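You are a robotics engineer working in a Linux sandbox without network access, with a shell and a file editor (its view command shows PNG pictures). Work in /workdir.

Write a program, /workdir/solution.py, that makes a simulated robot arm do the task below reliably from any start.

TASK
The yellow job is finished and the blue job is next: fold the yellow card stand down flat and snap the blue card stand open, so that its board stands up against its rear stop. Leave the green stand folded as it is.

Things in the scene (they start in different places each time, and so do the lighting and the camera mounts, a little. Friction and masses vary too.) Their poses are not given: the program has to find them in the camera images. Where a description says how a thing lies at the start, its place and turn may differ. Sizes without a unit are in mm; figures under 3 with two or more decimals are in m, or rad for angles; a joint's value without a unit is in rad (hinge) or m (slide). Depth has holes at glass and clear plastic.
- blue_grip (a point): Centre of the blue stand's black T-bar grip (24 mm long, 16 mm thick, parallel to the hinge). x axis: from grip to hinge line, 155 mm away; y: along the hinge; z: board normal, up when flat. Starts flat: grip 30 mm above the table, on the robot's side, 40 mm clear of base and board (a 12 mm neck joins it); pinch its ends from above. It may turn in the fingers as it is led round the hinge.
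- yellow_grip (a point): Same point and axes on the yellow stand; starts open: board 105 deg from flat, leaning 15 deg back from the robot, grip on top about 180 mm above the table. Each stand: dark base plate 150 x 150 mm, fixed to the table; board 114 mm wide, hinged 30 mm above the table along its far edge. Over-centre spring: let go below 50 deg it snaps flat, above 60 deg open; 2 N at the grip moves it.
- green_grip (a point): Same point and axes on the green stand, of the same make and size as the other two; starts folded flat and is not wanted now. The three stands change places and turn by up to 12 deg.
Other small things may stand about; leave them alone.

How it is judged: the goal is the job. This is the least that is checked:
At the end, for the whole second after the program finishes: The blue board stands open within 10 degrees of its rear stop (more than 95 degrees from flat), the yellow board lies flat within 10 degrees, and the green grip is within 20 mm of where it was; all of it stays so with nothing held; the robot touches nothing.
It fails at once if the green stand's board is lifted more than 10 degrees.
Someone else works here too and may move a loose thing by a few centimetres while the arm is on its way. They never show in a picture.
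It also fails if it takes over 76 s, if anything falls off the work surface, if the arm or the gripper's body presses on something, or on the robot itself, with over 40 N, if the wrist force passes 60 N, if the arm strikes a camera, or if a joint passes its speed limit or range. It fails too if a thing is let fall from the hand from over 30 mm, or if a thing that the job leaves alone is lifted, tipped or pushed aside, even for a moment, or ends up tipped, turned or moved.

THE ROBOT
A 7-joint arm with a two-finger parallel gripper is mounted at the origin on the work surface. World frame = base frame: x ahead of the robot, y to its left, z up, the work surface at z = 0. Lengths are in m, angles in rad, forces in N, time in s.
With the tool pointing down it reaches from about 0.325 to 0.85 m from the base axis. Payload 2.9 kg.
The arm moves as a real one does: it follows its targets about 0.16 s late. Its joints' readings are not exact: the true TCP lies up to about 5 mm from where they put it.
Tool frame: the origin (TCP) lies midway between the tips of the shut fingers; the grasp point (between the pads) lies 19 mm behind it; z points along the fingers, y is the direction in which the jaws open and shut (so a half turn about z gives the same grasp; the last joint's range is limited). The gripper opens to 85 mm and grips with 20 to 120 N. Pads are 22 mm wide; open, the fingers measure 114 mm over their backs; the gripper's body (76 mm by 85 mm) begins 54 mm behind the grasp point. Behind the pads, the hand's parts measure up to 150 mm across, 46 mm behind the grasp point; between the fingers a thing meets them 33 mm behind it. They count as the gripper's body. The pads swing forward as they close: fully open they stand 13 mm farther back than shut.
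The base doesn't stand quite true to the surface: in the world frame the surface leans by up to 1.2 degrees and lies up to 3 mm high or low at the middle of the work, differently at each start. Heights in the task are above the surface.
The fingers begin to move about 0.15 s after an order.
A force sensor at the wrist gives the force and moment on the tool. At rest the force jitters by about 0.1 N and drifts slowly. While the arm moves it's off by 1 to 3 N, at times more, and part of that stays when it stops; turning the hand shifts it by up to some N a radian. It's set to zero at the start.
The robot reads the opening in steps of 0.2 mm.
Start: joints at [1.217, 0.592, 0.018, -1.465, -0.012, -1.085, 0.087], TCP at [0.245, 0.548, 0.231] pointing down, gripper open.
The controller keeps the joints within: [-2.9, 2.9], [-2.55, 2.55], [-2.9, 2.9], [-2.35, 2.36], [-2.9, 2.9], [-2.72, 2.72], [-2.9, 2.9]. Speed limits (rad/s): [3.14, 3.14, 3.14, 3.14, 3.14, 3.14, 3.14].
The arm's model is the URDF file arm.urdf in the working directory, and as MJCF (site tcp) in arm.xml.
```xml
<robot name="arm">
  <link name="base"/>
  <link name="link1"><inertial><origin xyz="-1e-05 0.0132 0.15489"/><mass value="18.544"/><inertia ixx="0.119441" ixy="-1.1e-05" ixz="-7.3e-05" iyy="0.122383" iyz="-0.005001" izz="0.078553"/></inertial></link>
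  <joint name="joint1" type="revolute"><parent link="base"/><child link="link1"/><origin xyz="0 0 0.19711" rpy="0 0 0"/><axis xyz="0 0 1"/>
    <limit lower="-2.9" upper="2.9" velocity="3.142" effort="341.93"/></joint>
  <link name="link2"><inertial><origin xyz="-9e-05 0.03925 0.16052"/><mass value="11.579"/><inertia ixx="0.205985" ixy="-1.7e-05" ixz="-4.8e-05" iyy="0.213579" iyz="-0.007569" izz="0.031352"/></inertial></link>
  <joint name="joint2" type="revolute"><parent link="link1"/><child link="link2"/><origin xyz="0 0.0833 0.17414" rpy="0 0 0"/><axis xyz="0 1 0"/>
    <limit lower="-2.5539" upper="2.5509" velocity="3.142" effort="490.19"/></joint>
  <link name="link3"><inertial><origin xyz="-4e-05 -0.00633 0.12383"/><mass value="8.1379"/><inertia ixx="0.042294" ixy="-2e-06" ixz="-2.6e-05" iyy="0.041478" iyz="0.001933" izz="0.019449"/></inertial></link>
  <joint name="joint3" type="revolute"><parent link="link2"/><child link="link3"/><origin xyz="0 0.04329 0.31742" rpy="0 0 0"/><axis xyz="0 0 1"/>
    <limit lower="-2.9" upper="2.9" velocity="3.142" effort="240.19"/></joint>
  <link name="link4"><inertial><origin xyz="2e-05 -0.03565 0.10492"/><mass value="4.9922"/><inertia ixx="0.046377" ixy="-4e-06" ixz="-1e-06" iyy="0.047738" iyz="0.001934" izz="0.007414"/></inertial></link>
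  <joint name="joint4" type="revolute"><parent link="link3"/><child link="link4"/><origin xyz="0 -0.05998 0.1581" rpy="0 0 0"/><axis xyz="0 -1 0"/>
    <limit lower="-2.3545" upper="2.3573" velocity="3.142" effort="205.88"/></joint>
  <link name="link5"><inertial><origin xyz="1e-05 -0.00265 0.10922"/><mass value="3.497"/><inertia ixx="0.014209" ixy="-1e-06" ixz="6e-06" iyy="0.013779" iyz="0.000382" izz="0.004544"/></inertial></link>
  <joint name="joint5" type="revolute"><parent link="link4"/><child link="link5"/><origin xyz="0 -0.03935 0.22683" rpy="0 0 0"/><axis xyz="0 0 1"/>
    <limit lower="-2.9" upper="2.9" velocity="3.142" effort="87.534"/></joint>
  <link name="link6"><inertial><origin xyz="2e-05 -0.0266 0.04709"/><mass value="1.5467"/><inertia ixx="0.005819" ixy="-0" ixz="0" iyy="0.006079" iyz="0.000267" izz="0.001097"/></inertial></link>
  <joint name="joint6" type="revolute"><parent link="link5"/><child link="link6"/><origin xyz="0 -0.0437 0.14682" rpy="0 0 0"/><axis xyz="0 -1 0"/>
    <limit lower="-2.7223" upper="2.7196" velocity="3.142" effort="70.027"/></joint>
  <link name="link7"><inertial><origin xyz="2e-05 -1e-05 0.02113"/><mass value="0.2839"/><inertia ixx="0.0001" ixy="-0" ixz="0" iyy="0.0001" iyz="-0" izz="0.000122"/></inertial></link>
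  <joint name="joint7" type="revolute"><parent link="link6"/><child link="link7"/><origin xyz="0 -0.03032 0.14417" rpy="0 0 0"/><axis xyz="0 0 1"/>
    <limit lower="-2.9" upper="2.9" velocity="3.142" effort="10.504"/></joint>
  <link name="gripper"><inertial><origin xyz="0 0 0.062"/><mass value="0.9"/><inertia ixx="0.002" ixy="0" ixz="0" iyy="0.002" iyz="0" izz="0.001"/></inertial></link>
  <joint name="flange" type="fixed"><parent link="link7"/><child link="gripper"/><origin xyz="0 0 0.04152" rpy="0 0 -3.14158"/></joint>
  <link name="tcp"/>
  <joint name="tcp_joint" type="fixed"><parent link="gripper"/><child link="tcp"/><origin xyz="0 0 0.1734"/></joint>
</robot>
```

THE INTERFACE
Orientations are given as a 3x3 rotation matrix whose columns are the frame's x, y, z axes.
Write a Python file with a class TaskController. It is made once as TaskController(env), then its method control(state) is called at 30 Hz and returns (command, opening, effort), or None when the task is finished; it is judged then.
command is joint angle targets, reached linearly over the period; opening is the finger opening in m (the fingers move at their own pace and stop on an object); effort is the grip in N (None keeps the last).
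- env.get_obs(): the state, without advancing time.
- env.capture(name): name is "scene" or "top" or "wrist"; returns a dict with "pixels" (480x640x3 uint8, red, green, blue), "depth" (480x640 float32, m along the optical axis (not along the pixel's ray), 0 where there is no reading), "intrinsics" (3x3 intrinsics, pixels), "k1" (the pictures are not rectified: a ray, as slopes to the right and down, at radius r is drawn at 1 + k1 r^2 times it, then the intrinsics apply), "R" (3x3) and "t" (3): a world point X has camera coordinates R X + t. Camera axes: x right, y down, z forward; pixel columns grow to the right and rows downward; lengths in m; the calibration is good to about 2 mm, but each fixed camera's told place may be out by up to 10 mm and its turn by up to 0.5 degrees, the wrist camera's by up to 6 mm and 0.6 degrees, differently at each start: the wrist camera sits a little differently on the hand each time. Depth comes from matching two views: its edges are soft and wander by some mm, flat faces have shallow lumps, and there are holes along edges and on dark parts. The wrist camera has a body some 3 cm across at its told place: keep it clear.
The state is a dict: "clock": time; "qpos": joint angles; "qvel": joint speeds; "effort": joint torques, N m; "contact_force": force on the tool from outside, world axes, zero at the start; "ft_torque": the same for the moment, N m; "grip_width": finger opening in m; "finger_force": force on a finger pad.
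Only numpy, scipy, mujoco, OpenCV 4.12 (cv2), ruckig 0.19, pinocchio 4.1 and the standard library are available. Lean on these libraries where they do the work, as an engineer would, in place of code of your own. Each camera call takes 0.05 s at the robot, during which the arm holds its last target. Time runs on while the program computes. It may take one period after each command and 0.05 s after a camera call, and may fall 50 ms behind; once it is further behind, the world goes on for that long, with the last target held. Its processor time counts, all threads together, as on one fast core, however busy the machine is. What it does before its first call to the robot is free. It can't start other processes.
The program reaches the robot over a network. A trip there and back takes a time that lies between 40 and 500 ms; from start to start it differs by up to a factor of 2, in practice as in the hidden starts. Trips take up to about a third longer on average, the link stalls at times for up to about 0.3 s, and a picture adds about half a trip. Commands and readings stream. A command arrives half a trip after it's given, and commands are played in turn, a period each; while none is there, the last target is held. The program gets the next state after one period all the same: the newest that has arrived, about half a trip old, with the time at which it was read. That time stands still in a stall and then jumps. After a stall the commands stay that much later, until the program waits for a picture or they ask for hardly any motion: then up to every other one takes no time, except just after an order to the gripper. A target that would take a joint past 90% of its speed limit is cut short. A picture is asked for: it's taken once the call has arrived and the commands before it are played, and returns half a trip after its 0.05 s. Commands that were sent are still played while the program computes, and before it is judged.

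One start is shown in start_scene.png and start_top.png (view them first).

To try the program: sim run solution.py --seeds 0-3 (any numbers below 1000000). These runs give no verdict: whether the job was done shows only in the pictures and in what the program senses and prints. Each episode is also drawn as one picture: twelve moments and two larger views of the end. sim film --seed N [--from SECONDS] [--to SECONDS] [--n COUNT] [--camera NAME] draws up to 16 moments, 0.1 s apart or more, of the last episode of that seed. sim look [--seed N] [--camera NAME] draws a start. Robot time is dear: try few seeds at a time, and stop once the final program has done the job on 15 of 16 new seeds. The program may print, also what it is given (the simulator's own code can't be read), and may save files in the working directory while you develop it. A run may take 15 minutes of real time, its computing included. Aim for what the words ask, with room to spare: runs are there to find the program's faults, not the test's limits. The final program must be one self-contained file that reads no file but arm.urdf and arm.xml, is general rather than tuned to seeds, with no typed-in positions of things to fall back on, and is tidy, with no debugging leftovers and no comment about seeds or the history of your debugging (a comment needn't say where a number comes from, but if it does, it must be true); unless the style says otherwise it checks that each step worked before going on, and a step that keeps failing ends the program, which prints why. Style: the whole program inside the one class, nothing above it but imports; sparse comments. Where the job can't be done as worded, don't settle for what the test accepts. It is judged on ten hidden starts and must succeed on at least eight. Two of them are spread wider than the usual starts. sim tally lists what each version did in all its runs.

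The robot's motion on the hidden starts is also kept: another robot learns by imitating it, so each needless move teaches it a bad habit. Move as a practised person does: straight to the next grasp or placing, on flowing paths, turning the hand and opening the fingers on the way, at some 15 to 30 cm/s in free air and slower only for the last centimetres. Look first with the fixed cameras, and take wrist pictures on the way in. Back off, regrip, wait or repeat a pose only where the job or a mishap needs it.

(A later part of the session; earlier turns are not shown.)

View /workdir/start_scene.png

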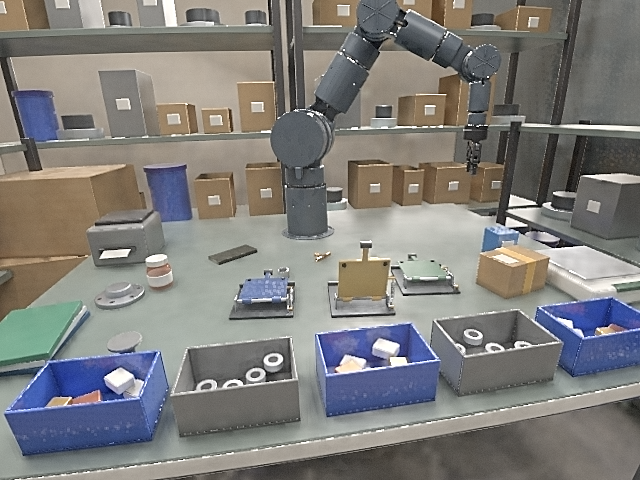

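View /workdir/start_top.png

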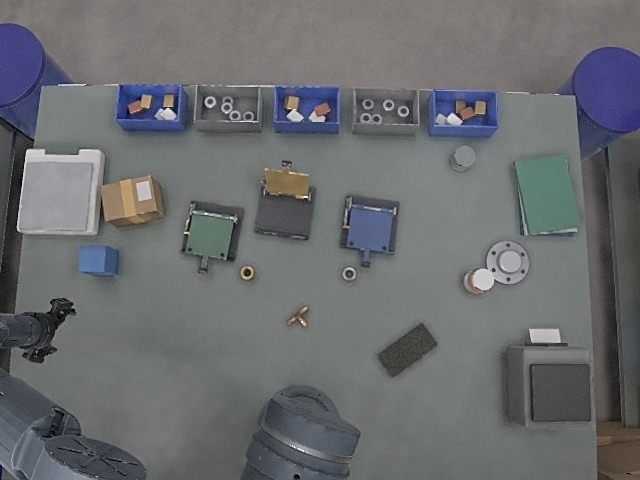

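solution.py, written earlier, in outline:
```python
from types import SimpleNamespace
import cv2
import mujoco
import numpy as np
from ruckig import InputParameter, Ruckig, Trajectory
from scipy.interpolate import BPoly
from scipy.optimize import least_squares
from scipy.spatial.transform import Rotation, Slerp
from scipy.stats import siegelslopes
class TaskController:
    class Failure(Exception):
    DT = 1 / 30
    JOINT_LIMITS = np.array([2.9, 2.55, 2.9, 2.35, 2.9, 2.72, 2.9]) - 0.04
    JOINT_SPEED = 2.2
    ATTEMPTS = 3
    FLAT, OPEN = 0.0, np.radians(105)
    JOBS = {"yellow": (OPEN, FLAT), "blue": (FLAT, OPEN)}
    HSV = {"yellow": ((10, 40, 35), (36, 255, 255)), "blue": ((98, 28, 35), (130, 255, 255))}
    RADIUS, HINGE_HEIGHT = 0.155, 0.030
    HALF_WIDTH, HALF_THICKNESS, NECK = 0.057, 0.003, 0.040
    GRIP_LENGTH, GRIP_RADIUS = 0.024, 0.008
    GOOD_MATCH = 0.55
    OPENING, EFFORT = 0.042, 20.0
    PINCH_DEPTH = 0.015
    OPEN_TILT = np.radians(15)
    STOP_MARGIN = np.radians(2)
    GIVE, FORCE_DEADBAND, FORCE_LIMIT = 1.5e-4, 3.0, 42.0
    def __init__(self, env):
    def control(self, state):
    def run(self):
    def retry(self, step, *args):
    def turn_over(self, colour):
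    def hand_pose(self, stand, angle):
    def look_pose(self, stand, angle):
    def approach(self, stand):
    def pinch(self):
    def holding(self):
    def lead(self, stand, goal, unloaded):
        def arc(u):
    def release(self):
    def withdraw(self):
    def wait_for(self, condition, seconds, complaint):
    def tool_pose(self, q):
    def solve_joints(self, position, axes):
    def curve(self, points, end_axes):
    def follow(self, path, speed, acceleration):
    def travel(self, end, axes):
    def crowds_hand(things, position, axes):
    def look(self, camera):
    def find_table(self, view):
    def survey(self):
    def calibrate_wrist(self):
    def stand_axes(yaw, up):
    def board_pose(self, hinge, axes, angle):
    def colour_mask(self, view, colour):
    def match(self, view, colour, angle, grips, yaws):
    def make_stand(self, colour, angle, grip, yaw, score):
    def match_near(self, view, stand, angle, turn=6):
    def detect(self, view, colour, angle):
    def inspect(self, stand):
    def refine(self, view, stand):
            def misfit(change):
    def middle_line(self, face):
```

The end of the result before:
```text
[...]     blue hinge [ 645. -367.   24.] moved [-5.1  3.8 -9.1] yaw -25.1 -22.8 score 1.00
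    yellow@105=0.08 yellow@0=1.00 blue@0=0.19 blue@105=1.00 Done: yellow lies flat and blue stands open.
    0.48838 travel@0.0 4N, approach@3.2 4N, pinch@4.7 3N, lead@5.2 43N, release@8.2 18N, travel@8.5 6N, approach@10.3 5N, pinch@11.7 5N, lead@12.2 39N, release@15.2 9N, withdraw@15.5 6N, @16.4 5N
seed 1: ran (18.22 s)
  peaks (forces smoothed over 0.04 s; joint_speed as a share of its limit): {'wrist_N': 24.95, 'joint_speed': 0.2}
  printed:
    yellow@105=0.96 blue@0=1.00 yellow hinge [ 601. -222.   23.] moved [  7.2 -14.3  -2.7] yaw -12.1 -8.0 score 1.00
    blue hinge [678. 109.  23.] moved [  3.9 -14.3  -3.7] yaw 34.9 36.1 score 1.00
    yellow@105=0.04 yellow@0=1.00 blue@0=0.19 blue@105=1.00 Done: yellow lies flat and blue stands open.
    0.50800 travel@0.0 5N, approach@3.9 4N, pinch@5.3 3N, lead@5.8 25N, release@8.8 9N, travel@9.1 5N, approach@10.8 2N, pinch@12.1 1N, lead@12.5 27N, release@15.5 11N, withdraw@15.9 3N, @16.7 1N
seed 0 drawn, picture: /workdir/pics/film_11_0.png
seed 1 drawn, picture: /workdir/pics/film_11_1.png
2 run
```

```bash
cd /workdir; cat > an.py <<'E'
import pickle,sys,numpy as np
from solution import TaskController as T
np.set_printoptions(precision=1,suppress=True,linewidth=190,formatter={'float':'{:5.1f}'.format})
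c=T(None)
for tag in sys.argv[2:]:
  d=pickle.load(open('data/run_%s.pkl'%tag,'rb'));col='yellow';prev=''
  for i,(st,q,ph) in enumerate(d['log']):
    if prev=='release' and ph!=prev:col='blue'
    prev=ph
    if ph in('pinch','lead','release') and i%int(sys.argv[1])==0:
        s=d['stands'][col]
        def pol(q):
            p,R=c.tool_pose(q);g=(p-c.PINCH_DEPTH*R[:,2]-s.hinge)@s.axes;return np.array([np.degrees(np.arctan2(g[2],-g[0])),1e3*(np.hypot(g[0],g[2])-.155),g[1]*1e3])
        a=pol(st['qpos']);_,t=c.board_pose(0,s.axes,np.radians(a[0]))
        print('%.2f'%st['clock'],col[0],ph[:4],'cmd',pol(q),'act',a,'F r,y,t',st['contact_force']@t*[-1,1,1],'w %.1f ff %.0f'%(st['grip_width']*1e3,st['finger_force']),'qd',st['qvel'][[0,1,3,5]]*100)
E
python3 an.py 4 0.48838 0.50800
```

View /workdir/pics/film_11_0.png

```text
4.76 y pinc cmd [105.0   0.0   0.0] act [103.8   3.4   0.0] F r,y,t [  0.7  -2.2   1.3] w 42.0 ff 0 qd [  1.1  10.1   0.5  10.3]
4.89 y pinc cmd [105.0   0.0   0.0] act [104.7   0.5   0.0] F r,y,t [  0.8  -2.1   1.5] w 42.0 ff 0 qd [  0.4   1.7   0.3   3.3]
4.99 y pinc cmd [105.0   0.0   0.0] act [104.9   0.7  -0.1] F r,y,t [  1.3  -2.3   1.3] w 42.0 ff 0 qd [  0.1  -0.3   0.2   1.0]
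5.16 y lead cmd [105.0   0.0   0.0] act [105.0   1.0  -0.7] F r,y,t [ -1.4  -2.5   0.6] w 23.4 ff 26 qd [ -4.5  -1.8  -1.8   1.4]
5.30 y lead cmd [104.6   0.0  -0.0] act [105.0   0.9  -0.6] F r,y,t [  3.1  -5.4  -1.4] w 23.4 ff 27 qd [  0.3  -0.4  -0.2   0.3]
5.42 y lead cmd [103.0   0.0  -0.0] act [105.0   1.0  -0.6] F r,y,t [  1.3  -4.8   0.2] w 23.4 ff 27 qd [ -0.1  -0.0  -0.0   0.0]
5.56 y lead cmd [ 99.8   0.0  -0.0] act [105.0   0.9  -0.6] F r,y,t [  2.2  -5.2  -0.5] w 23.4 ff 27 qd [ -0.4  -0.1  -0.1  -0.2]
5.70 y lead cmd [ 95.0   0.0  -0.0] act [105.0   0.9  -0.6] F r,y,t [  2.5  -7.2  -2.2] w 23.4 ff 27 qd [  0.1   0.0  -0.0   0.0]
5.83 y lead cmd [ 89.3   0.1  -0.1] act [104.6   0.9  -0.5] F r,y,t [ 11.5 -11.2   4.4] w 23.4 ff 28 qd [ -0.6  -6.2  -8.5   1.1]
5.96 y lead cmd [ 83.5   0.2  -0.3] act [101.4   0.9  -0.2] F r,y,t [  6.9 -20.3   5.6] w 23.4 ff 27 qd [ -2.8 -13.5 -17.8  -0.4]
6.08 y lead cmd [ 77.7   0.3  -0.5] act [ 97.3   0.8  -0.1] F r,y,t [  8.1 -16.2   5.1] w 23.4 ff 27 qd [ -3.8 -14.3 -20.2  -0.3]
6.23 y lead cmd [ 71.9   0.4  -0.7] act [ 91.0   0.6   0.0] F r,y,t [ 16.2 -12.6   4.2] w 23.4 ff 29 qd [ -4.3 -12.5 -20.8  -0.8]
6.36 y lead cmd [ 66.2   0.7  -0.9] act [ 85.9   0.2   0.1] F r,y,t [ 26.7  -8.4   4.8] w 23.4 ff 30 qd [ -4.6 -10.5 -21.3  -0.3]
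6.49 y lead cmd [ 60.5   1.1  -1.0] act [ 79.8  -0.4   0.3] F r,y,t [ 38.8  -5.4   4.3] w 23.4 ff 32 qd [ -5.0  -7.5 -22.3  -0.9]
6.62 y lead cmd [ 54.8   1.8  -1.1] act [ 72.4  -1.3   0.6] F r,y,t [ 39.7  -8.6   4.4] w 23.4 ff 33 qd [ -5.6  -3.2 -23.9  -0.4]
6.76 y lead cmd [ 49.1   2.3  -1.2] act [ 65.3  -1.9   0.9] F r,y,t [ 36.6 -10.1   4.4] w 23.4 ff 34 qd [ -4.7  -0.3 -22.7   9.5]
6.89 y lead cmd [ 43.4   2.7  -1.4] act [ 59.2  -2.2   1.1] F r,y,t [ 19.8 -11.4   4.2] w 23.4 ff 32 qd [ -4.0   0.3 -20.9  15.1]
7.03 y lead cmd [ 37.7   2.7  -1.5] act [ 54.5  -2.0   1.2] F r,y,t [ -2.0  -8.5   3.8] w 23.4 ff 30 qd [ -3.0   0.7 -18.7  17.6]
7.16 y lead cmd [ 32.0   2.4  -1.5] act [ 49.5  -1.8   1.2] F r,y,t [  0.6  -3.0   4.9] w 23.4 ff 30 qd [ -4.3   9.6 -20.8  16.1]
7.28 y lead cmd [ 26.2   2.2  -1.5] act [ 43.0  -1.5   1.3] F r,y,t [ -5.4   0.1   2.4] w 23.4 ff 30 qd [ -5.3  15.9 -20.7  20.3]
7.42 y lead cmd [ 20.4   1.8  -1.4] act [ 35.5  -1.0   1.4] F r,y,t [ -4.7   5.3   2.1] w 23.4 ff 30 qd [ -2.7  18.8 -14.5  20.2]
7.55 y lead cmd [ 14.6   1.5  -1.3] act [ 29.4  -0.6   1.5] F r,y,t [ -2.4   6.2   2.2] w 23.4 ff 30 qd [ -1.0  21.8 -11.6  21.6]
7.67 y lead cmd [  9.5   1.2  -1.2] act [ 23.7  -0.3   1.6] F r,y,t [  0.4   6.3   1.4] w 23.4 ff 30 qd [ -0.3  25.0  -8.6  21.9]
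7.82 y lead cmd [  5.9   1.0  -1.1] act [ 17.2   0.0   1.7] F r,y,t [  0.5   7.7   1.1] w 23.4 ff 30 qd [  0.0  27.7  -4.8  21.2]
7.96 y lead cmd [  3.8   0.9  -0.9] act [ 11.2   0.4   1.7] F r,y,t [ -0.4  11.6   0.5] w 23.4 ff 30 qd [  0.2  26.2  -0.9  17.3]
8.08 y lead cmd [  3.2   0.9  -0.7] act [  6.9   0.7   1.6] F r,y,t [ -3.1  16.0   0.2] w 23.4 ff 30 qd [  0.1  19.6   0.3  12.5]
8.22 y rele cmd [  3.2   0.9  -0.5] act [  3.8   0.9   1.7] F r,y,t [ -4.8  15.1   0.1] w 23.4 ff 30 qd [ -0.0  10.3   0.5   7.1]
8.36 y rele cmd [  3.2   0.9  -0.5] act [  2.6   1.0   1.7] F r,y,t [ -6.0  15.6  -0.2] w 23.4 ff 30 qd [  0.1   2.8  -0.0   2.1]
8.49 y rele cmd [  3.2   0.9  -0.5] act [  2.5   1.0   1.5] F r,y,t [ -4.0   7.4  -2.5] w 24.8 ff 3 qd [  0.7   0.7   0.5   5.6]
11.81 b pinc cmd [  0.0  -0.0  -0.0] act [  1.0   0.5   0.3] F r,y,t [ -3.7  -2.5  -0.2] w 42.0 ff 0 qd [  0.0   6.2  -0.4   7.6]
11.94 b pinc cmd [  0.0  -0.0  -0.0] act [  0.2  -0.1   0.2] F r,y,t [ -3.9  -2.1  -0.0] w 42.0 ff 0 qd [  0.1   0.2  -0.0   1.8]
12.04 b pinc cmd [  0.0  -0.0  -0.0] act [  0.3  -0.6   0.1] F r,y,t [ -3.9  -2.5   0.2] w 39.5 ff 0 qd [  0.0   0.1  -0.1   0.6]
12.20 b lead cmd [  0.0  -0.0  -0.0] act [  0.3  -0.4  -0.9] F r,y,t [ -4.6   0.0  -1.0] w 23.4 ff 28 qd [  1.4   1.1   0.5   0.8]
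12.34 b lead cmd [  0.6  -0.0  -0.0] act [  0.3  -0.4  -0.8] F r,y,t [ -3.9  -3.3   1.2] w 23.4 ff 28 qd [  1.3  -0.3  -0.5   0.3]
12.47 b lead cmd [  2.7   0.0  -0.0] act [  0.3  -0.4  -0.7] F r,y,t [ -3.8  -4.2  -0.4] w 23.4 ff 28 qd [  0.6  -0.0  -0.2   0.2]
12.61 b lead cmd [  6.3   0.0  -0.0] act [  0.3  -0.4  -0.7] F r,y,t [ -6.4  -4.4   1.3] w 23.4 ff 28 qd [  0.0  -0.6  -1.3   1.6]
12.72 b lead cmd [ 11.5  -0.0  -0.0] act [  0.3  -0.3  -0.7] F r,y,t [-13.4  -5.2   1.7] w 23.4 ff 28 qd [ -0.0  -1.3  -1.9   2.2]
12.87 b lead cmd [ 17.4  -0.2  -0.1] act [  2.3  -0.3  -0.7] F r,y,t [-14.3  -6.7  -4.2] w 23.4 ff 27 qd [  0.1 -14.5  -6.4  -1.4]
13.00 b lead cmd [ 23.2  -0.3  -0.1] act [  6.5  -0.3  -0.8] F r,y,t [ -5.2  -2.3  -3.6] w 23.4 ff 27 qd [ -0.8 -19.3  -6.3  -2.9]
13.12 b lead cmd [ 29.1  -0.3  -0.1] act [ 12.2  -0.3  -0.9] F r,y,t [ -4.7  -1.3  -2.7] w 23.4 ff 27 qd [ -0.8 -25.0   0.7 -13.6]
13.28 b lead cmd [ 35.0  -0.3  -0.1] act [ 20.2  -0.0  -0.8] F r,y,t [-14.7  -3.4  -2.8] w 23.4 ff 27 qd [ -0.2 -20.3   2.4  -8.6]
13.41 b lead cmd [ 40.8  -0.4  -0.1] act [ 26.2   0.3  -0.9] F r,y,t [-14.6  -3.4  -1.3] w 23.4 ff 26 qd [  0.0 -13.5   9.4 -13.2]
13.53 b lead cmd [ 46.7  -0.5  -0.1] act [ 31.1   0.5  -0.9] F r,y,t [-13.3  -3.1  -1.1] w 23.4 ff 26 qd [  0.0 -10.4  12.5 -13.9]
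13.68 b lead cmd [ 52.6  -0.6  -0.1] act [ 37.1   0.7  -1.0] F r,y,t [-10.6  -1.9   0.0] w 23.4 ff 26 qd [  0.0  -6.9  16.6 -14.9]
13.79 b lead cmd [ 58.4  -0.6  -0.1] act [ 42.0   0.8  -1.1] F r,y,t [ -5.5  -1.7   0.0] w 23.4 ff 27 qd [ -0.0  -4.5  22.8 -18.3]
13.94 b lead cmd [ 64.3  -0.6  -0.1] act [ 49.1   0.7  -1.3] F r,y,t [  7.2   2.9   0.4] w 23.4 ff 28 qd [  0.2  -1.4  24.8 -14.2]
14.07 b lead cmd [ 70.1  -0.3  -0.0] act [ 55.2   0.6  -1.4] F r,y,t [  5.4   5.7   1.2] w 23.4 ff 28 qd [  0.1   0.6  25.4  -9.7]
14.21 b lead cmd [ 75.9  -0.3   0.1] act [ 62.5   1.1  -1.5] F r,y,t [-25.0   3.6   3.1] w 23.4 ff 24 qd [ -0.1   2.1  26.3  -5.3]
14.33 b lead cmd [ 81.8  -0.8   0.2] act [ 68.3   2.6  -1.6] F r,y,t [-36.5   4.3   4.1] w 23.4 ff 22 qd [  0.3   6.7  27.2 -13.3]
14.47 b lead cmd [ 87.7  -1.2   0.4] act [ 73.2   3.3  -1.9] F r,y,t [-23.2   9.0   3.6] w 23.4 ff 23 qd [  0.3   9.9  29.8 -10.6]
14.61 b lead cmd [ 93.5  -1.4   0.6] act [ 79.3   3.7  -2.0] F r,y,t [-14.5   9.1   3.6] w 23.4 ff 23 qd [  1.2  13.0  31.2  -7.4]
14.75 b lead cmd [ 98.3  -1.5   0.8] act [ 85.2   3.8  -2.1] F r,y,t [ -8.6   9.1   3.5] w 23.4 ff 24 qd [  1.3  14.4  30.3  -5.0]
14.88 b lead cmd [101.6  -1.5   0.9] act [ 90.5   3.9  -2.1] F r,y,t [ -6.4   8.7   3.8] w 23.4 ff 24 qd [  1.2  16.1  29.9  -3.0]
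15.01 b lead cmd [103.2  -1.5   1.1] act [ 95.6   3.9  -2.2] F r,y,t [ -3.0   8.3   3.7] w 23.4 ff 24 qd [  1.1  14.6  24.6  -1.1]
15.14 b lead cmd [103.6  -1.5   1.3] act [ 99.5   3.8  -2.3] F r,y,t [ -1.3   8.3   3.5] w 23.4 ff 24 qd [  0.7  10.2  16.2  -0.1]
15.28 b rele cmd [103.6  -1.6   1.3] act [101.8   3.7  -2.3] F r,y,t [ -0.6   7.8   4.3] w 23.4 ff 24 qd [  0.3   5.2   7.8  -0.0]
15.41 b rele cmd [103.6  -1.6   1.3] act [102.6   3.7  -2.3] F r,y,t [ -0.8   7.0   4.1] w 23.4 ff 24 qd [ -0.0   1.1   1.8  -0.1]
5.40 y pinc cmd [105.0   0.0  -0.0] act [104.2   1.9   0.2] F r,y,t [ -1.5  -0.7  -2.6] w 42.0 ff 0 qd [  0.1   6.7   1.3   5.5]
5.53 y pinc cmd [105.0   0.0  -0.0] act [104.8   0.3   0.0] F r,y,t [ -0.9  -0.4  -2.6] w 42.0 ff 0 qd [ -0.1   0.3   0.6   1.7]
5.67 y pinc cmd [105.0   0.0  -0.0] act [105.0   0.9  -0.0] F r,y,t [ -1.1  -0.5  -2.9] w 34.9 ff 0 qd [ -0.1   0.2  -0.1   0.5]
5.80 y lead cmd [105.0  -0.0  -0.0] act [105.0   0.9  -0.5] F r,y,t [ -0.5  -0.6  -3.5] w 23.4 ff 26 qd [  1.0   0.6   1.0  -1.5]
5.93 y lead cmd [104.4  -0.0  -0.0] act [105.0   0.9  -0.4] F r,y,t [ -1.3  -3.1  -3.2] w 23.4 ff 26 qd [  0.2  -0.3  -0.4   0.3]
6.07 y lead cmd [102.4  -0.0  -0.0] act [105.0   0.9  -0.4] F r,y,t [ -0.8  -2.5  -3.6] w 23.4 ff 26 qd [ -0.2   0.2   0.2  -0.2]
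6.20 y lead cmd [ 98.7  -0.0   0.0] act [105.0   0.9  -0.5] F r,y,t [ -0.6  -2.0  -3.6] w 23.4 ff 26 qd [ -0.0  -0.1   0.0  -0.0]
6.33 y lead cmd [ 93.6   0.0  -0.0] act [104.9   0.8  -0.5] F r,y,t [ 10.7  -2.0  -0.2] w 23.4 ff 27 qd [ -0.9  -3.2  -6.1   4.2]
6.47 y lead cmd [ 87.9   0.2   0.0] act [102.0   0.7  -0.4] F r,y,t [ 13.3  -0.3   1.8] w 23.4 ff 27 qd [ -1.8 -12.7 -18.1  -0.5]
6.60 y lead cmd [ 82.1   0.4   0.0] act [ 97.3   0.6  -0.3] F r,y,t [ 12.0  -0.4   1.3] w 23.4 ff 28 qd [ -2.1 -15.0 -23.0  -0.3]
6.73 y lead cmd [ 76.3   0.6   0.0] act [ 91.8   0.4  -0.2] F r,y,t [ 14.1  -1.8   0.7] w 23.4 ff 28 qd [ -2.5 -14.5 -24.6  -0.2]
6.87 y lead cmd [ 70.5   0.8  -0.0] act [ 85.9   0.1  -0.0] F r,y,t [ 17.5  -1.4   1.1] w 23.4 ff 29 qd [ -2.6 -12.6 -25.1  -0.2]
7.00 y lead cmd [ 64.8   1.1  -0.0] act [ 79.5  -0.2   0.1] F r,y,t [ 21.1  -1.6   0.5] w 23.6 ff 29 qd [ -2.7 -10.2 -25.8  -0.6]
7.13 y lead cmd [ 59.1   1.4  -0.0] act [ 72.9  -0.5   0.2] F r,y,t [ 24.5  -0.4   0.1] w 23.6 ff 30 qd [ -2.2  -7.5 -25.4   7.6]
7.26 y lead cmd [ 53.3   1.7  -0.0] act [ 67.1  -0.7   0.3] F r,y,t [ 23.1  -1.4   0.1] w 23.6 ff 30 qd [ -2.5  -4.6 -25.4   7.4]
7.40 y lead cmd [ 47.6   1.9  -0.0] act [ 60.4  -0.8   0.4] F r,y,t [ 19.6  -2.1   0.2] w 23.6 ff 30 qd [ -2.4  -1.4 -24.3  10.5]
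7.53 y lead cmd [ 41.9   2.1  -0.1] act [ 54.3  -0.9   0.5] F r,y,t [ 12.8  -2.7  -0.6] w 23.6 ff 29 qd [ -2.2   0.7 -22.6  14.0]
7.65 y lead cmd [ 36.1   2.0  -0.1] act [ 50.2  -0.7   0.5] F r,y,t [  1.8  -3.1  -0.3] w 23.4 ff 28 qd [ -1.7   0.2 -19.9  17.0]
7.80 y lead cmd [ 30.3   1.7  -0.1] act [ 45.3  -0.3   0.5] F r,y,t [ -9.2  -0.9   0.3] w 23.4 ff 27 qd [ -1.2   5.1 -18.7  15.3]
7.93 y lead cmd [ 24.5   1.4  -0.1] act [ 39.2  -0.0   0.5] F r,y,t [ -0.7   0.0   0.1] w 23.4 ff 28 qd [ -1.3  11.7 -16.3  14.0]
8.07 y lead cmd [ 18.7   1.2  -0.1] act [ 32.0   0.3   0.4] F r,y,t [  3.2   2.2  -0.4] w 23.4 ff 28 qd [ -1.1  18.2 -14.4  16.8]
8.20 y lead cmd [ 13.0   0.9  -0.1] act [ 25.5   0.5   0.4] F r,y,t [  2.9   3.2  -0.8] w 23.4 ff 28 qd [ -0.5  20.4  -9.7  16.2]
8.34 y lead cmd [  8.2   0.7  -0.1] act [ 18.8   0.8   0.3] F r,y,t [  3.8   2.5  -0.4] w 23.4 ff 28 qd [  0.0  21.9  -5.0  15.0]
8.46 y lead cmd [  4.9   0.6  -0.0] act [ 13.6   0.9   0.3] F r,y,t [  4.4   3.4  -0.5] w 23.4 ff 28 qd [ -0.0  22.3  -1.3  13.0]
8.60 y lead cmd [  3.3   0.5  -0.0] act [  8.3   1.1   0.2] F r,y,t [  3.0   4.9  -0.9] w 23.4 ff 28 qd [  0.1  18.2   0.5  10.2]
8.73 y lead cmd [  2.9   0.5   0.0] act [  4.8   1.3   0.2] F r,y,t [ -2.8   4.5  -0.9] w 23.4 ff 28 qd [  0.1  10.8   0.7   6.7]
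8.87 y rele cmd [  2.9   0.5   0.1] act [  3.0   1.4   0.1] F r,y,t [ -5.8   4.6  -0.4] w 23.4 ff 28 qd [  0.1   4.7   0.4   2.9]
9.00 y rele cmd [  2.9   0.5   0.1] act [  2.5   1.5   0.1] F r,y,t [ -6.8   4.9  -0.4] w 23.4 ff 28 qd [  0.0   0.4  -0.0   0.4]
12.10 b pinc cmd [  0.0  -0.0  -0.0] act [  1.6  -0.1   1.1] F r,y,t [  0.4   0.2  -1.0] w 42.0 ff 0 qd [ -0.4   8.8  -0.6  10.3]
12.23 b pinc cmd [  0.0  -0.0  -0.0] act [  0.3  -0.4   0.5] F r,y,t [  1.0   0.5  -0.2] w 42.0 ff 0 qd [  0.0   1.2  -0.3   3.1]
12.37 b pinc cmd [  0.0  -0.0  -0.0] act [  0.3  -0.8   0.1] F r,y,t [  1.0   0.2  -0.0] w 39.5 ff 0 qd [ -0.0   0.1  -0.1   0.8]
12.50 b lead cmd [  0.0  -0.0  -0.0] act [  0.3  -0.7  -0.2] F r,y,t [  1.6  -0.1  -0.8] w 23.4 ff 26 qd [ -1.5  -1.2  -1.3  -0.4]
12.62 b lead cmd [  0.4  -0.0   0.0] act [  0.3  -0.7  -0.2] F r,y,t [  1.1  -0.2   0.7] w 23.4 ff 27 qd [ -0.2   0.2   0.0   0.1]
12.76 b lead cmd [  2.0   0.0   0.0] act [  0.3  -0.7  -0.1] F r,y,t [  1.2  -0.2   1.8] w 23.4 ff 27 qd [  0.1  -0.0  -0.0  -0.1]
12.91 b lead cmd [  5.3   0.0   0.0] act [  0.3  -0.7  -0.1] F r,y,t [ -0.5  -1.5   2.2] w 23.4 ff 27 qd [  0.1  -0.5  -1.1   1.5]
13.03 b lead cmd [ 10.1  -0.0   0.0] act [  0.3  -0.6  -0.2] F r,y,t [ -7.1  -0.8  -0.5] w 23.4 ff 26 qd [ -1.0  -2.4  -2.5   1.9]
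13.17 b lead cmd [ 15.9  -0.1  -0.0] act [  2.5  -0.7  -0.2] F r,y,t [ -4.0   2.8  -4.0] w 23.4 ff 26 qd [ -2.0 -14.9  -4.9  -2.3]
13.30 b lead cmd [ 21.7  -0.1   0.0] act [  7.3  -0.6  -0.1] F r,y,t [ -4.4   0.8  -4.3] w 23.4 ff 26 qd [ -2.1 -23.8   0.5 -16.8]
13.44 b lead cmd [ 27.6  -0.2   0.0] act [ 14.7  -0.5  -0.0] F r,y,t [ -6.4  -2.1  -4.4] w 23.4 ff 26 qd [ -0.5 -24.9   0.5 -12.5]
13.57 b lead cmd [ 33.5  -0.3  -0.0] act [ 20.4  -0.3   0.1] F r,y,t [-12.3  -5.6  -3.6] w 23.4 ff 25 qd [ -0.0 -17.7   5.5 -14.0]
13.69 b lead cmd [ 39.4  -0.5  -0.1] act [ 25.6   0.0   0.0] F r,y,t [-13.5  -4.2  -4.1] w 23.4 ff 25 qd [  0.1 -14.5   9.8 -16.5]
13.82 b lead cmd [ 45.2  -0.7  -0.2] act [ 31.1   0.3  -0.1] F r,y,t [-15.7  -0.6  -4.1] w 23.4 ff 24 qd [  0.3 -11.6  12.6 -16.9]
13.97 b lead cmd [ 51.1  -0.9  -0.2] act [ 36.6   0.7  -0.3] F r,y,t [-17.4   6.3  -3.5] w 23.4 ff 24 qd [  0.6  -8.3  15.3 -17.2]
14.10 b lead cmd [ 57.0  -1.1  -0.0] act [ 41.7   0.9  -0.3] F r,y,t [-13.3   7.0  -3.1] w 23.4 ff 24 qd [  3.5  -5.8  17.7 -17.1]
14.23 b lead cmd [ 62.9  -1.1   0.1] act [ 46.8   1.0  -0.4] F r,y,t [ -4.8   6.7  -3.0] w 23.4 ff 25 qd [  4.3  -3.1  19.7 -16.2]
14.37 b lead cmd [ 68.7  -1.1   0.1] act [ 52.1   0.9  -0.5] F r,y,t [  5.5   8.0  -3.3] w 23.4 ff 26 qd [  4.9  -0.7  21.6 -15.0]
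14.49 b lead cmd [ 74.6  -0.8   0.3] act [ 57.4   0.7  -0.6] F r,y,t [ 10.5   9.9  -3.2] w 23.4 ff 26 qd [  5.8  -0.1  23.6 -10.8]
14.63 b lead cmd [ 80.4  -0.6   0.4] act [ 65.0   0.8  -0.7] F r,y,t [ -9.1   7.3  -2.5] w 23.4 ff 24 qd [  6.4   1.6  23.8  -4.5]
14.76 b lead cmd [ 86.3  -0.8   0.5] act [ 71.1   1.4  -0.8] F r,y,t [-25.1   4.1  -1.3] w 23.4 ff 22 qd [  5.8   6.2  23.8  -9.2]
14.90 b lead cmd [ 92.1  -1.0   0.6] act [ 76.8   1.6  -1.0] F r,y,t [ -9.7   6.4  -2.3] w 23.4 ff 24 qd [  6.2   9.2  25.9  -6.4]
15.03 b lead cmd [ 97.3  -1.0   0.7] act [ 82.8   1.6  -1.2] F r,y,t [ -1.6   8.2  -2.3] w 23.4 ff 24 qd [  6.2  11.5  26.0  -3.2]
15.18 b lead cmd [100.9  -0.8   0.8] act [ 89.2   1.5  -1.4] F r,y,t [  2.6   9.6  -1.8] w 23.4 ff 25 qd [  5.7  13.0  24.3  -0.5]
15.30 b lead cmd [103.0  -0.7   0.9] act [ 94.1   1.4  -1.5] F r,y,t [  4.8  10.1  -1.4] w 23.4 ff 25 qd [  4.5  11.7  19.6   0.2]
15.43 b lead cmd [103.5  -0.6   1.0] act [ 97.7   1.2  -1.6] F r,y,t [  7.0   8.3  -1.3] w 23.4 ff 26 qd [  3.0   8.5  12.9   0.2]
15.53 b rele cmd [103.6  -0.5   1.1] act [ 99.6   1.2  -1.6] F r,y,t [  6.7   8.1  -1.0] w 23.4 ff 26 qd [  1.7   5.0   7.4   0.0]
15.70 b rele cmd [103.6  -0.5   1.1] act [100.7   1.1  -1.6] F r,y,t [  5.4   6.8  -1.3] w 23.4 ff 26 qd [  0.3   0.6   1.0  -0.1]
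15.83 b rele cmd [103.6  -0.5   1.1] act [100.6   0.8  -2.3] F r,y,t [ -0.7   0.1  -2.0] w 28.2 ff 0 qd [ -2.7   0.8   0.0  -2.0]
```

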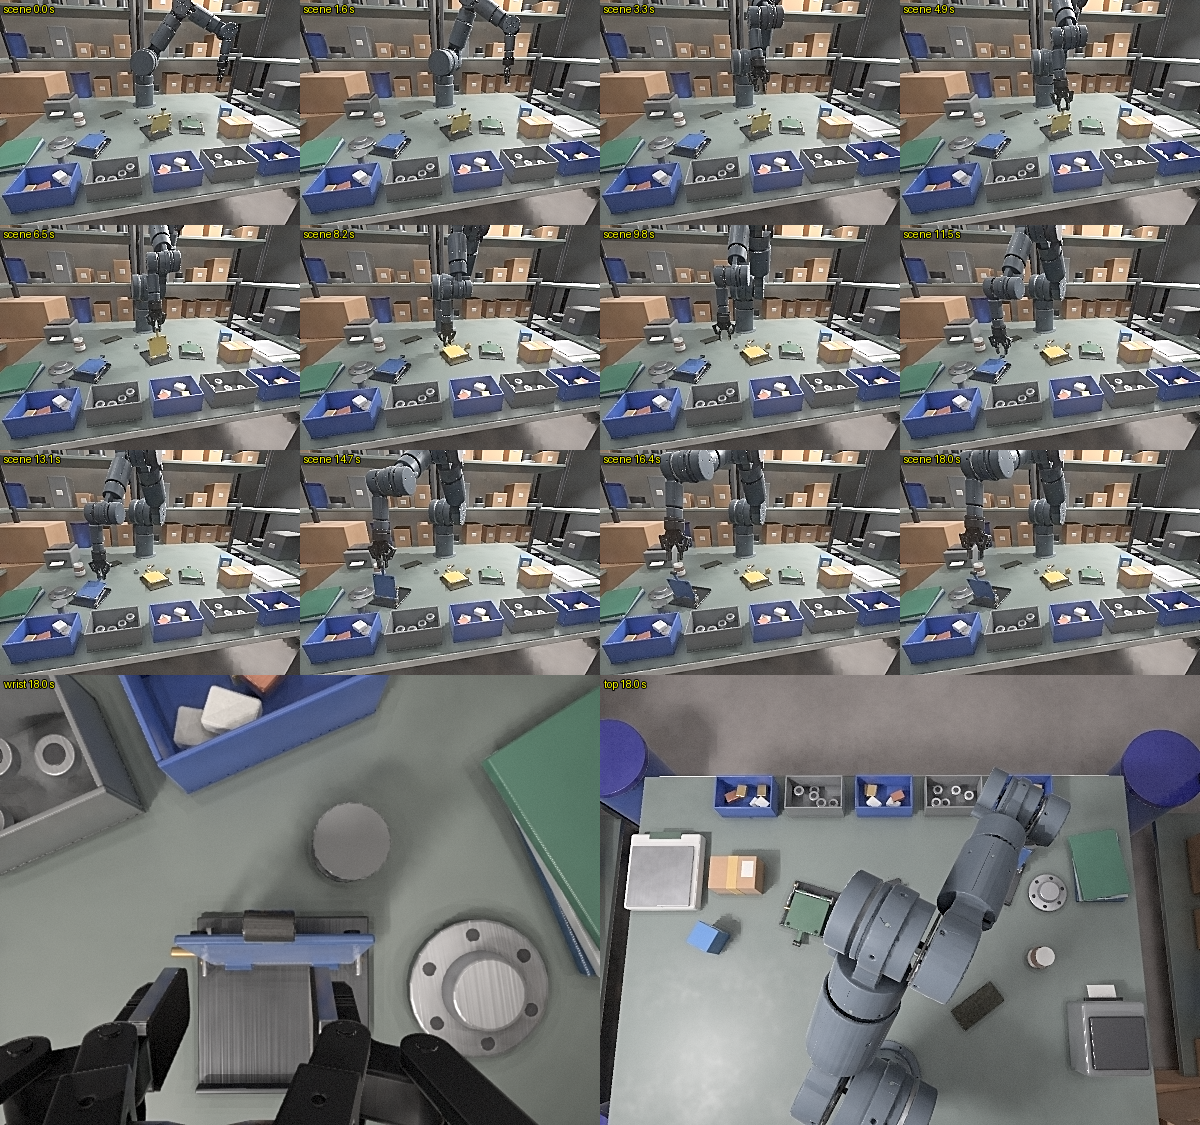

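```bash
cd /workdir; cat > id.py <<'E'
import pickle,glob,numpy as np,mujoco,itertools
from scipy.signal import lfilter
np.set_printoptions(precision=2,suppress=True,linewidth=190)
m=mujoco.MjModel.from_xml_path('arm.xml');D=mujoco.MjData(m)
def grav(q):
    D.qpos[:]=q;D.qvel[:]=0;mujoco.mj_forward(m,D);return D.qfrc_bias.copy()
for f in sorted(glob.glob('data/look*'))[::2]:
    L=pickle.load(open(f,'rb'))['log'];print(f)
    t=np.array([l[0]['clock'] for l in L]);C=np.array([l[1] for l in L]);Q=np.array([l[0]['qpos'] for l in L]);V=np.array([l[0]['qvel'] for l in L]);E=np.array([l[0]['effort']-grav(l[0]['qpos']) for l in L])
    n=np.argmax(abs(np.diff(C,axis=0)).max(1)[10:]==0)+10
    off=np.median(t[10:n]-np.arange(10,n)/30)
    tc=np.arange(len(C))/30+off
    k=n//2;d=t[k]-np.interp(-Q[k,0],-C[:n,0],tc[:n]);print('lag',d)
    for i in range(3,n,3):
        e=np.array([np.interp(t[i]-d,tc,C[:,j]) for j in range(7)])-Q[i];J=[0,1,3,5]
        print('%.2f'%t[i],'v',V[i,J]*100,'e',e[J]*1e3,'tau',E[i,J])
E
python3 id.py
```

```text
data/look_0.46889.pkl
lag 0.3490691689339669
0.48 v [ 0.12  0.02 -0.   -0.04] e [-0.13  0.09 -0.07 -0.01] tau [ 1.68  0.82 15.9  -0.02]
0.56 v [-0.12 -0.05  0.1  -0.05] e [ 0.01  0.1  -0.09 -0.  ] tau [ 1.35 14.29 15.99 -0.02]
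0.68 v [-0.08 -0.03 -0.03 -0.03] e [-0.1   0.1  -0.09 -0.02] tau [ 0.3  42.64 15.75  0.04]
0.78 v [ 0.02  0.05 -0.07  0.  ] e [-0.06  0.03 -0.22  0.05] tau [-1.68 35.38 12.81  0.46]
0.88 v [-0.22 -0.08 -0.    0.05] e [-0.45 -0.56 -1.32  0.65] tau [-7.48 20.7   3.91  1.88]
0.97 v [ 0.11 -0.11 -0.11  0.08] e [-1.28 -2.02 -3.98  2.1 ] tau [-18.04  -4.2  -13.21   4.73]
1.08 v [ -1.88  -0.42 -10.73   6.3 ] e [-2.85 -4.93 -6.33  3.98] tau [-25.98 -53.32 -23.35   8.05]
1.18 v [ -5.37  -6.08 -16.24   7.54] e [-1.68 -7.69 -1.59  0.89] tau [-23.46 -68.77 -18.11   6.88]
1.28 v [ -6.15 -12.48 -16.82   9.5 ] e [-0.23 -4.28  1.66 -0.45] tau [-23.71 -57.84 -19.49   7.36]
1.38 v [ -7.74 -14.64 -20.78  11.39] e [ 0.86  0.04  3.1  -1.67] tau [-24.32 -50.18 -20.93   7.32]
1.48 v [ -9.09 -14.69 -25.22  13.13] e [ 1.72  2.79  4.52 -2.44] tau [-22.75 -44.6  -19.07   7.13]
1.57 v [ -9.51 -14.08 -24.81  13.72] e [ 1.54  2.84  3.43 -1.61] tau [-24.64 -50.08 -21.07   7.54]
1.68 v [-13.19 -17.33 -32.03  16.89] e [ 0.95  1.32  1.6  -1.04] tau [-26.27 -58.1  -22.25   7.43]
1.78 v [-15.21 -20.4  -35.93  19.02] e [ 0.91  0.98  1.22 -0.63] tau [-26.49 -57.15 -22.     7.57]
1.88 v [-18.31 -22.8  -39.15  20.86] e [ 0.88  1.25  0.78 -0.44] tau [-27.19 -55.49 -22.3    7.55]
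1.98 v [-21.26 -24.67 -42.16  22.26] e [ 0.83  1.55  0.4  -0.27] tau [-28.05 -54.84 -22.32   7.58]
2.08 v [-24.39 -26.17 -44.15  23.3 ] e [ 0.81  1.81  0.07 -0.09] tau [-28.73 -54.4  -22.26   7.58]
2.19 v [-28.79 -27.46 -45.82  24.26] e [ 0.8   2.16 -0.31  0.09] tau [-29.88 -53.52 -22.06   7.57]
2.28 v [-32.57 -28.41 -46.37  24.37] e [ 0.75  2.49 -0.59  0.23] tau [-30.81 -52.53 -21.8    7.56]
2.38 v [-36.71 -28.82 -46.37  24.62] e [ 0.7   2.82 -0.86  0.36] tau [-31.79 -51.31 -21.46   7.55]
2.48 v [-41.99 -28.71 -45.26  24.36] e [ 0.64  3.27 -1.14  0.5 ] tau [-33.07 -49.57 -20.91   7.52]
2.58 v [-47.25 -28.15 -43.43  23.67] e [ 0.55  3.68 -1.37  0.6 ] tau [-34.26 -47.66 -20.3    7.49]
2.68 v [-52.72 -26.99 -40.73  22.95] e [ 0.43  4.09 -1.56  0.71] tau [-35.44 -45.45 -19.59   7.45]
2.77 v [-58.08 -25.34 -37.52  22.2 ] e [ 0.24  4.49 -1.71  0.78] tau [-36.41 -43.19 -18.86   7.42]
2.88 v [-63.84 -22.87 -33.11  20.89] e [ 0.    4.91 -1.81  0.83] tau [-37.31 -40.53 -18.     7.38]
2.98 v [-69.21 -19.48 -28.08  19.97] e [-0.31  5.33 -1.84  0.87] tau [-37.94 -37.76 -17.1    7.35]
3.07 v [-73.64 -16.18 -22.71  18.69] e [-0.66  5.65 -1.87  0.92] tau [-38.2  -35.24 -16.25   7.3 ]
3.15 v [-77.04 -12.45 -17.68  17.56] e [-1.03  5.98 -1.76  0.95] tau [-38.1  -33.21 -15.52   7.27]
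3.27 v [-80.17  -7.05 -10.1   15.75] e [-1.62  6.32 -1.59  1.02] tau [-37.41 -30.88 -14.53   7.21]
3.38 v [-81.29  -1.4   -2.42  13.7 ] e [-2.15  6.63 -1.25  1.07] tau [-36.16 -29.52 -13.76   7.13]
3.47 v [-80.96   0.4    0.44  12.54] e [-2.48  7.12 -0.62  0.95] tau [-34.63 -11.23  -7.4    6.97]
3.58 v [-78.11   0.32   0.18   9.58] e [-2.77 12.78  6.6   0.95] tau [-32.9   50.6   20.51   6.91]
3.67 v [-74.43   8.5   15.01   8.18] e [-3.17 18.46 11.47  1.45] tau [-32.01  63.86  22.19   7.2 ]
3.77 v [-70.02  14.25  19.64   5.46] e [-3.22 19.28 11.14  1.02] tau [-30.2   53.61  18.97   6.79]
3.88 v [-64.07  16.87  22.78   2.97] e [-3.13 18.72 11.5   1.02] tau [-28.69  48.17  19.43   6.81]
3.98 v [-58.97  18.07  25.08   1.31] e [-3.03 18.42 11.93  0.92] tau [-27.74  47.11  19.41   6.77]
4.08 v [-52.44  19.07  26.88   0.02] e [-2.77 18.21 12.31  0.73] tau [-26.6   46.23  19.15   6.56]
4.16 v [-48.04  19.28  27.86   0.03] e [-2.59 18.08 12.55 -0.12] tau [-25.89  45.4   18.99   5.52]
4.27 v [-41.97  19.07  27.92   0.03] e [-2.3  17.85 12.87 -2.64] tau [-25.11  44.13  18.64   2.82]
4.38 v [-35.88  18.33  27.25   0.  ] e [-1.89 17.56 13.12 -6.62] tau [-24.41  42.89  18.24  -1.23]
4.48 v [-30.82  17.26  25.9   -0.01] e [ -1.6   17.31  13.29 -10.7 ] tau [-23.89  41.92  17.87  -5.31]
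4.58 v [-26.61  18.22  28.54  -9.21] e [ -1.41  16.63  12.34 -12.63] tau [-23.76  55.54  20.33  -8.68]
4.67 v [-23.02  20.71  27.09  -8.47] e [-1.22 12.13  8.12 -7.  ] tau [-23.45  46.41  16.69  -6.7 ]
4.78 v [-18.44  17.27  21.57  -5.99] e [-0.85  5.18  4.41 -4.44] tau [-22.57  33.93  16.19  -7.22]
4.85 v [-16.1   14.13  19.16  -5.52] e [-0.74  2.58  3.39 -3.25] tau [-22.3   32.64  16.43  -7.08]
4.98 v [-11.91   9.2   14.77  -4.  ] e [-0.71  0.64  2.05 -1.85] tau [-22.22  36.28  15.99  -7.09]
5.09 v [-8.85  6.68 11.43 -3.11] e [-0.73  0.53  1.45 -1.22] tau [-22.13  38.42  15.62  -7.06]
5.18 v [-6.71  5.33  8.67 -2.29] e [-0.68  0.53  1.15 -0.85] tau [-22.08  38.83  15.51  -7.03]
5.28 v [-4.54  3.67  6.01 -1.61] e [-0.65  0.48  0.96 -0.58] tau [-22.07  38.81  15.39  -7.02]
data/look_0.50800.pkl
lag 0.27814370746981965
0.39 v [-0.16  0.06  0.03 -0.05] e [ 0.09  0.13 -0.2   0.01] tau [ -2.04 -42.84  16.45   0.04]
0.49 v [ 0.15 -0.11  0.05  0.11] e [-0.02  0.12 -0.19  0.01] tau [ -1.18 -42.31  15.99   0.05]
0.59 v [ 0.03  0.01 -0.11  0.11] e [ 0.05  0.11 -0.24  0.03] tau [ -2.51 -44.46  14.14   0.27]
0.69 v [-0.09 -0.03  0.01  0.05] e [-0.27 -0.27 -0.92  0.41] tau [ -7.37 -53.44   7.84   1.26]
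0.78 v [ 0.1  -2.73  0.14  0.09] e [-0.96 -0.4  -2.82  1.59] tau [-17.11 -50.23  -5.33   3.47]
0.89 v [-1.1  -4.73 -5.25  0.45] e [-2.87  0.79 -7.34  4.25] tau [-29.15 -47.33 -23.68   8.61]
0.97 v [ -5.28  -4.99 -13.76   8.79] e [-2.75  1.42 -4.91  2.52] tau [-29.12 -46.6  -20.17   7.09]
1.09 v [ -6.85  -7.63 -16.63   8.85] e [-1.01  1.42 -0.4   0.54] tau [-27.26 -51.88 -18.73   7.41]
1.20 v [ -8.62 -10.54 -19.89  11.37] e [ 0.32  1.61  1.49 -0.59] tau [-27.7  -53.03 -20.01   7.4 ]
1.28 v [-10.37 -12.72 -23.49  13.17] e [ 1.09  1.99  2.28 -1.24] tau [-28.05 -52.86 -20.7    7.44]
1.39 v [-12.19 -14.95 -26.66  14.63] e [ 1.65  2.4   3.04 -1.55] tau [-27.79 -49.53 -19.58   7.39]
1.47 v [-13.47 -15.97 -28.99  16.42] e [ 1.41  2.11  2.15 -1.12] tau [-29.39 -52.3  -21.55   7.62]
1.59 v [-17.71 -19.24 -34.29  19.04] e [ 1.14  1.48  1.21 -0.72] tau [-30.17 -54.42 -21.56   7.62]
1.69 v [-20.82 -21.36 -37.58  21.09] e [ 1.05  1.55  0.77 -0.45] tau [-31.06 -53.14 -21.62   7.65]
1.79 v [-24.37 -23.1  -39.89  22.61] e [ 1.03  1.83  0.38 -0.26] tau [-31.68 -51.95 -21.6    7.67]
1.89 v [-28.26 -24.17 -41.93  23.7 ] e [ 0.99  2.12  0.04 -0.07] tau [-32.53 -50.98 -21.44   7.68]
1.99 v [-32.18 -25.16 -42.86  24.45] e [ 0.94  2.44 -0.3   0.11] tau [-33.4  -49.84 -21.16   7.68]
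2.09 v [-36.78 -25.6  -43.18  24.94] e [ 0.9   2.77 -0.59  0.27] tau [-34.31 -48.37 -20.75   7.67]
2.19 v [-41.62 -25.5  -42.46  24.99] e [ 0.82  3.13 -0.88  0.44] tau [-35.25 -46.6  -20.24   7.66]
2.29 v [-46.75 -24.85 -40.85  24.74] e [ 0.72  3.51 -1.12  0.57] tau [-36.19 -44.56 -19.61   7.63]
2.39 v [-51.91 -23.52 -38.28  24.26] e [ 0.58  3.91 -1.32  0.7 ] tau [-37.06 -42.28 -18.87   7.6 ]
2.49 v [-57.11 -21.7  -34.72  23.5 ] e [ 0.38  4.3  -1.46  0.82] tau [-37.83 -39.79 -18.05   7.57]
2.59 v [-62.15 -19.2  -30.52  22.26] e [ 0.15  4.71 -1.56  0.91] tau [-38.39 -37.19 -17.18   7.52]
2.70 v [-67.05 -15.54 -24.94  21.04] e [-0.13  5.09 -1.62  1.01] tau [-38.7  -34.37 -16.17   7.48]
2.79 v [-70.61 -12.14 -19.75  19.54] e [-0.52  5.43 -1.55  1.07] tau [-38.59 -32.2  -15.35   7.42]
2.89 v [-73.52  -8.05 -13.6   17.92] e [-0.91  5.75 -1.42  1.15] tau [-38.18 -30.17 -14.47   7.37]
2.99 v [-75.16  -3.63  -7.28  15.88] e [-1.32  6.   -1.24  1.2 ] tau [-37.34 -28.64 -13.7    7.29]
3.09 v [-75.54   0.6   -1.1   13.74] e [-1.71  6.24 -0.97  1.24] tau [-36.18 -24.22 -13.06   7.21]
3.19 v [-74.28  -0.44  -0.5   11.11] e [-1.92  9.03  1.31  1.04] tau [-34.25  18.04   0.48   6.95]
3.29 v [-71.48   2.02   2.52   7.69] e [-2.21 15.5   9.19  1.3 ] tau [-33.1   64.34  23.83   7.05]
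3.39 v [-68.17  11.02  16.05   6.9 ] e [-2.47 18.68 11.64  1.35] tau [-32.14  61.97  21.1    7.03]
3.49 v [-63.95  14.96  19.8    4.16] e [-2.43 18.72 11.39  1.04] tau [-30.25  53.57  19.67   6.89]
3.59 v [-59.06  16.54  22.68   1.92] e [-2.31 18.21 11.85  1.01] tau [-28.79  50.43  20.24   6.91]
3.67 v [-54.71  17.45  24.75   0.43] e [-2.18 17.97 12.19  0.91] tau [-27.91  49.81  20.12   6.86]
3.78 v [-48.7   18.11  26.49  -0.18] e [-1.89 17.8  12.57  0.13] tau [-26.76  48.89  19.86   5.9 ]
3.89 v [-42.98  18.4   27.12  -0.01] e [-1.63 17.61 12.92 -2.3 ] tau [-25.72  47.58  19.52   3.27]
3.99 v [-37.7   17.9   26.88  -0.08] e [-1.33 17.38 13.17 -5.68] tau [-24.92  46.38  19.16  -0.2 ]
4.10 v [-32.43  17.06  25.91  -0.08] e [ -1.03  17.13  13.4  -10.15] tau [-24.15  45.19  18.74  -4.7 ]
4.18 v [-28.5   16.39  26.16  -3.76] e [ -0.78  16.88  13.39 -13.7 ] tau [-23.55  54.89  21.32  -9.09]
4.29 v [-23.76  20.38  27.55  -9.72] e [-0.74 13.25  9.15 -7.83] tau [-23.42  52.46  17.85  -6.6 ]
4.40 v [-19.41  18.    22.44  -6.2 ] e [-0.63  6.63  5.13 -5.02] tau [-22.35  38.36  16.77  -7.15]
4.47 v [-16.67  14.7   19.51  -5.9 ] e [-0.61  3.19  3.75 -3.6 ] tau [-22.1   35.33  17.07  -7.01]
4.59 v [-12.87   9.83  15.54  -4.19] e [-0.66  0.88  2.43 -2.17] tau [-21.86  37.68  16.81  -6.98]
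4.69 v [-9.94  7.22 12.39 -3.47] e [-0.69  0.53  1.69 -1.47] tau [-21.73  40.31  16.38  -6.97]
4.78 v [-7.53  5.45  9.31 -2.52] e [-0.72  0.54  1.28 -1.03] tau [-21.67  41.28  16.17  -6.95]
4.88 v [-5.3   3.93  6.68 -1.87] e [-0.69  0.52  1.06 -0.7 ] tau [-21.6   41.39  16.07  -6.93]
4.98 v [-3.36  2.54  4.31 -1.31] e [-0.64  0.46  0.88 -0.49] tau [-21.66  41.47  16.01  -6.92]
```

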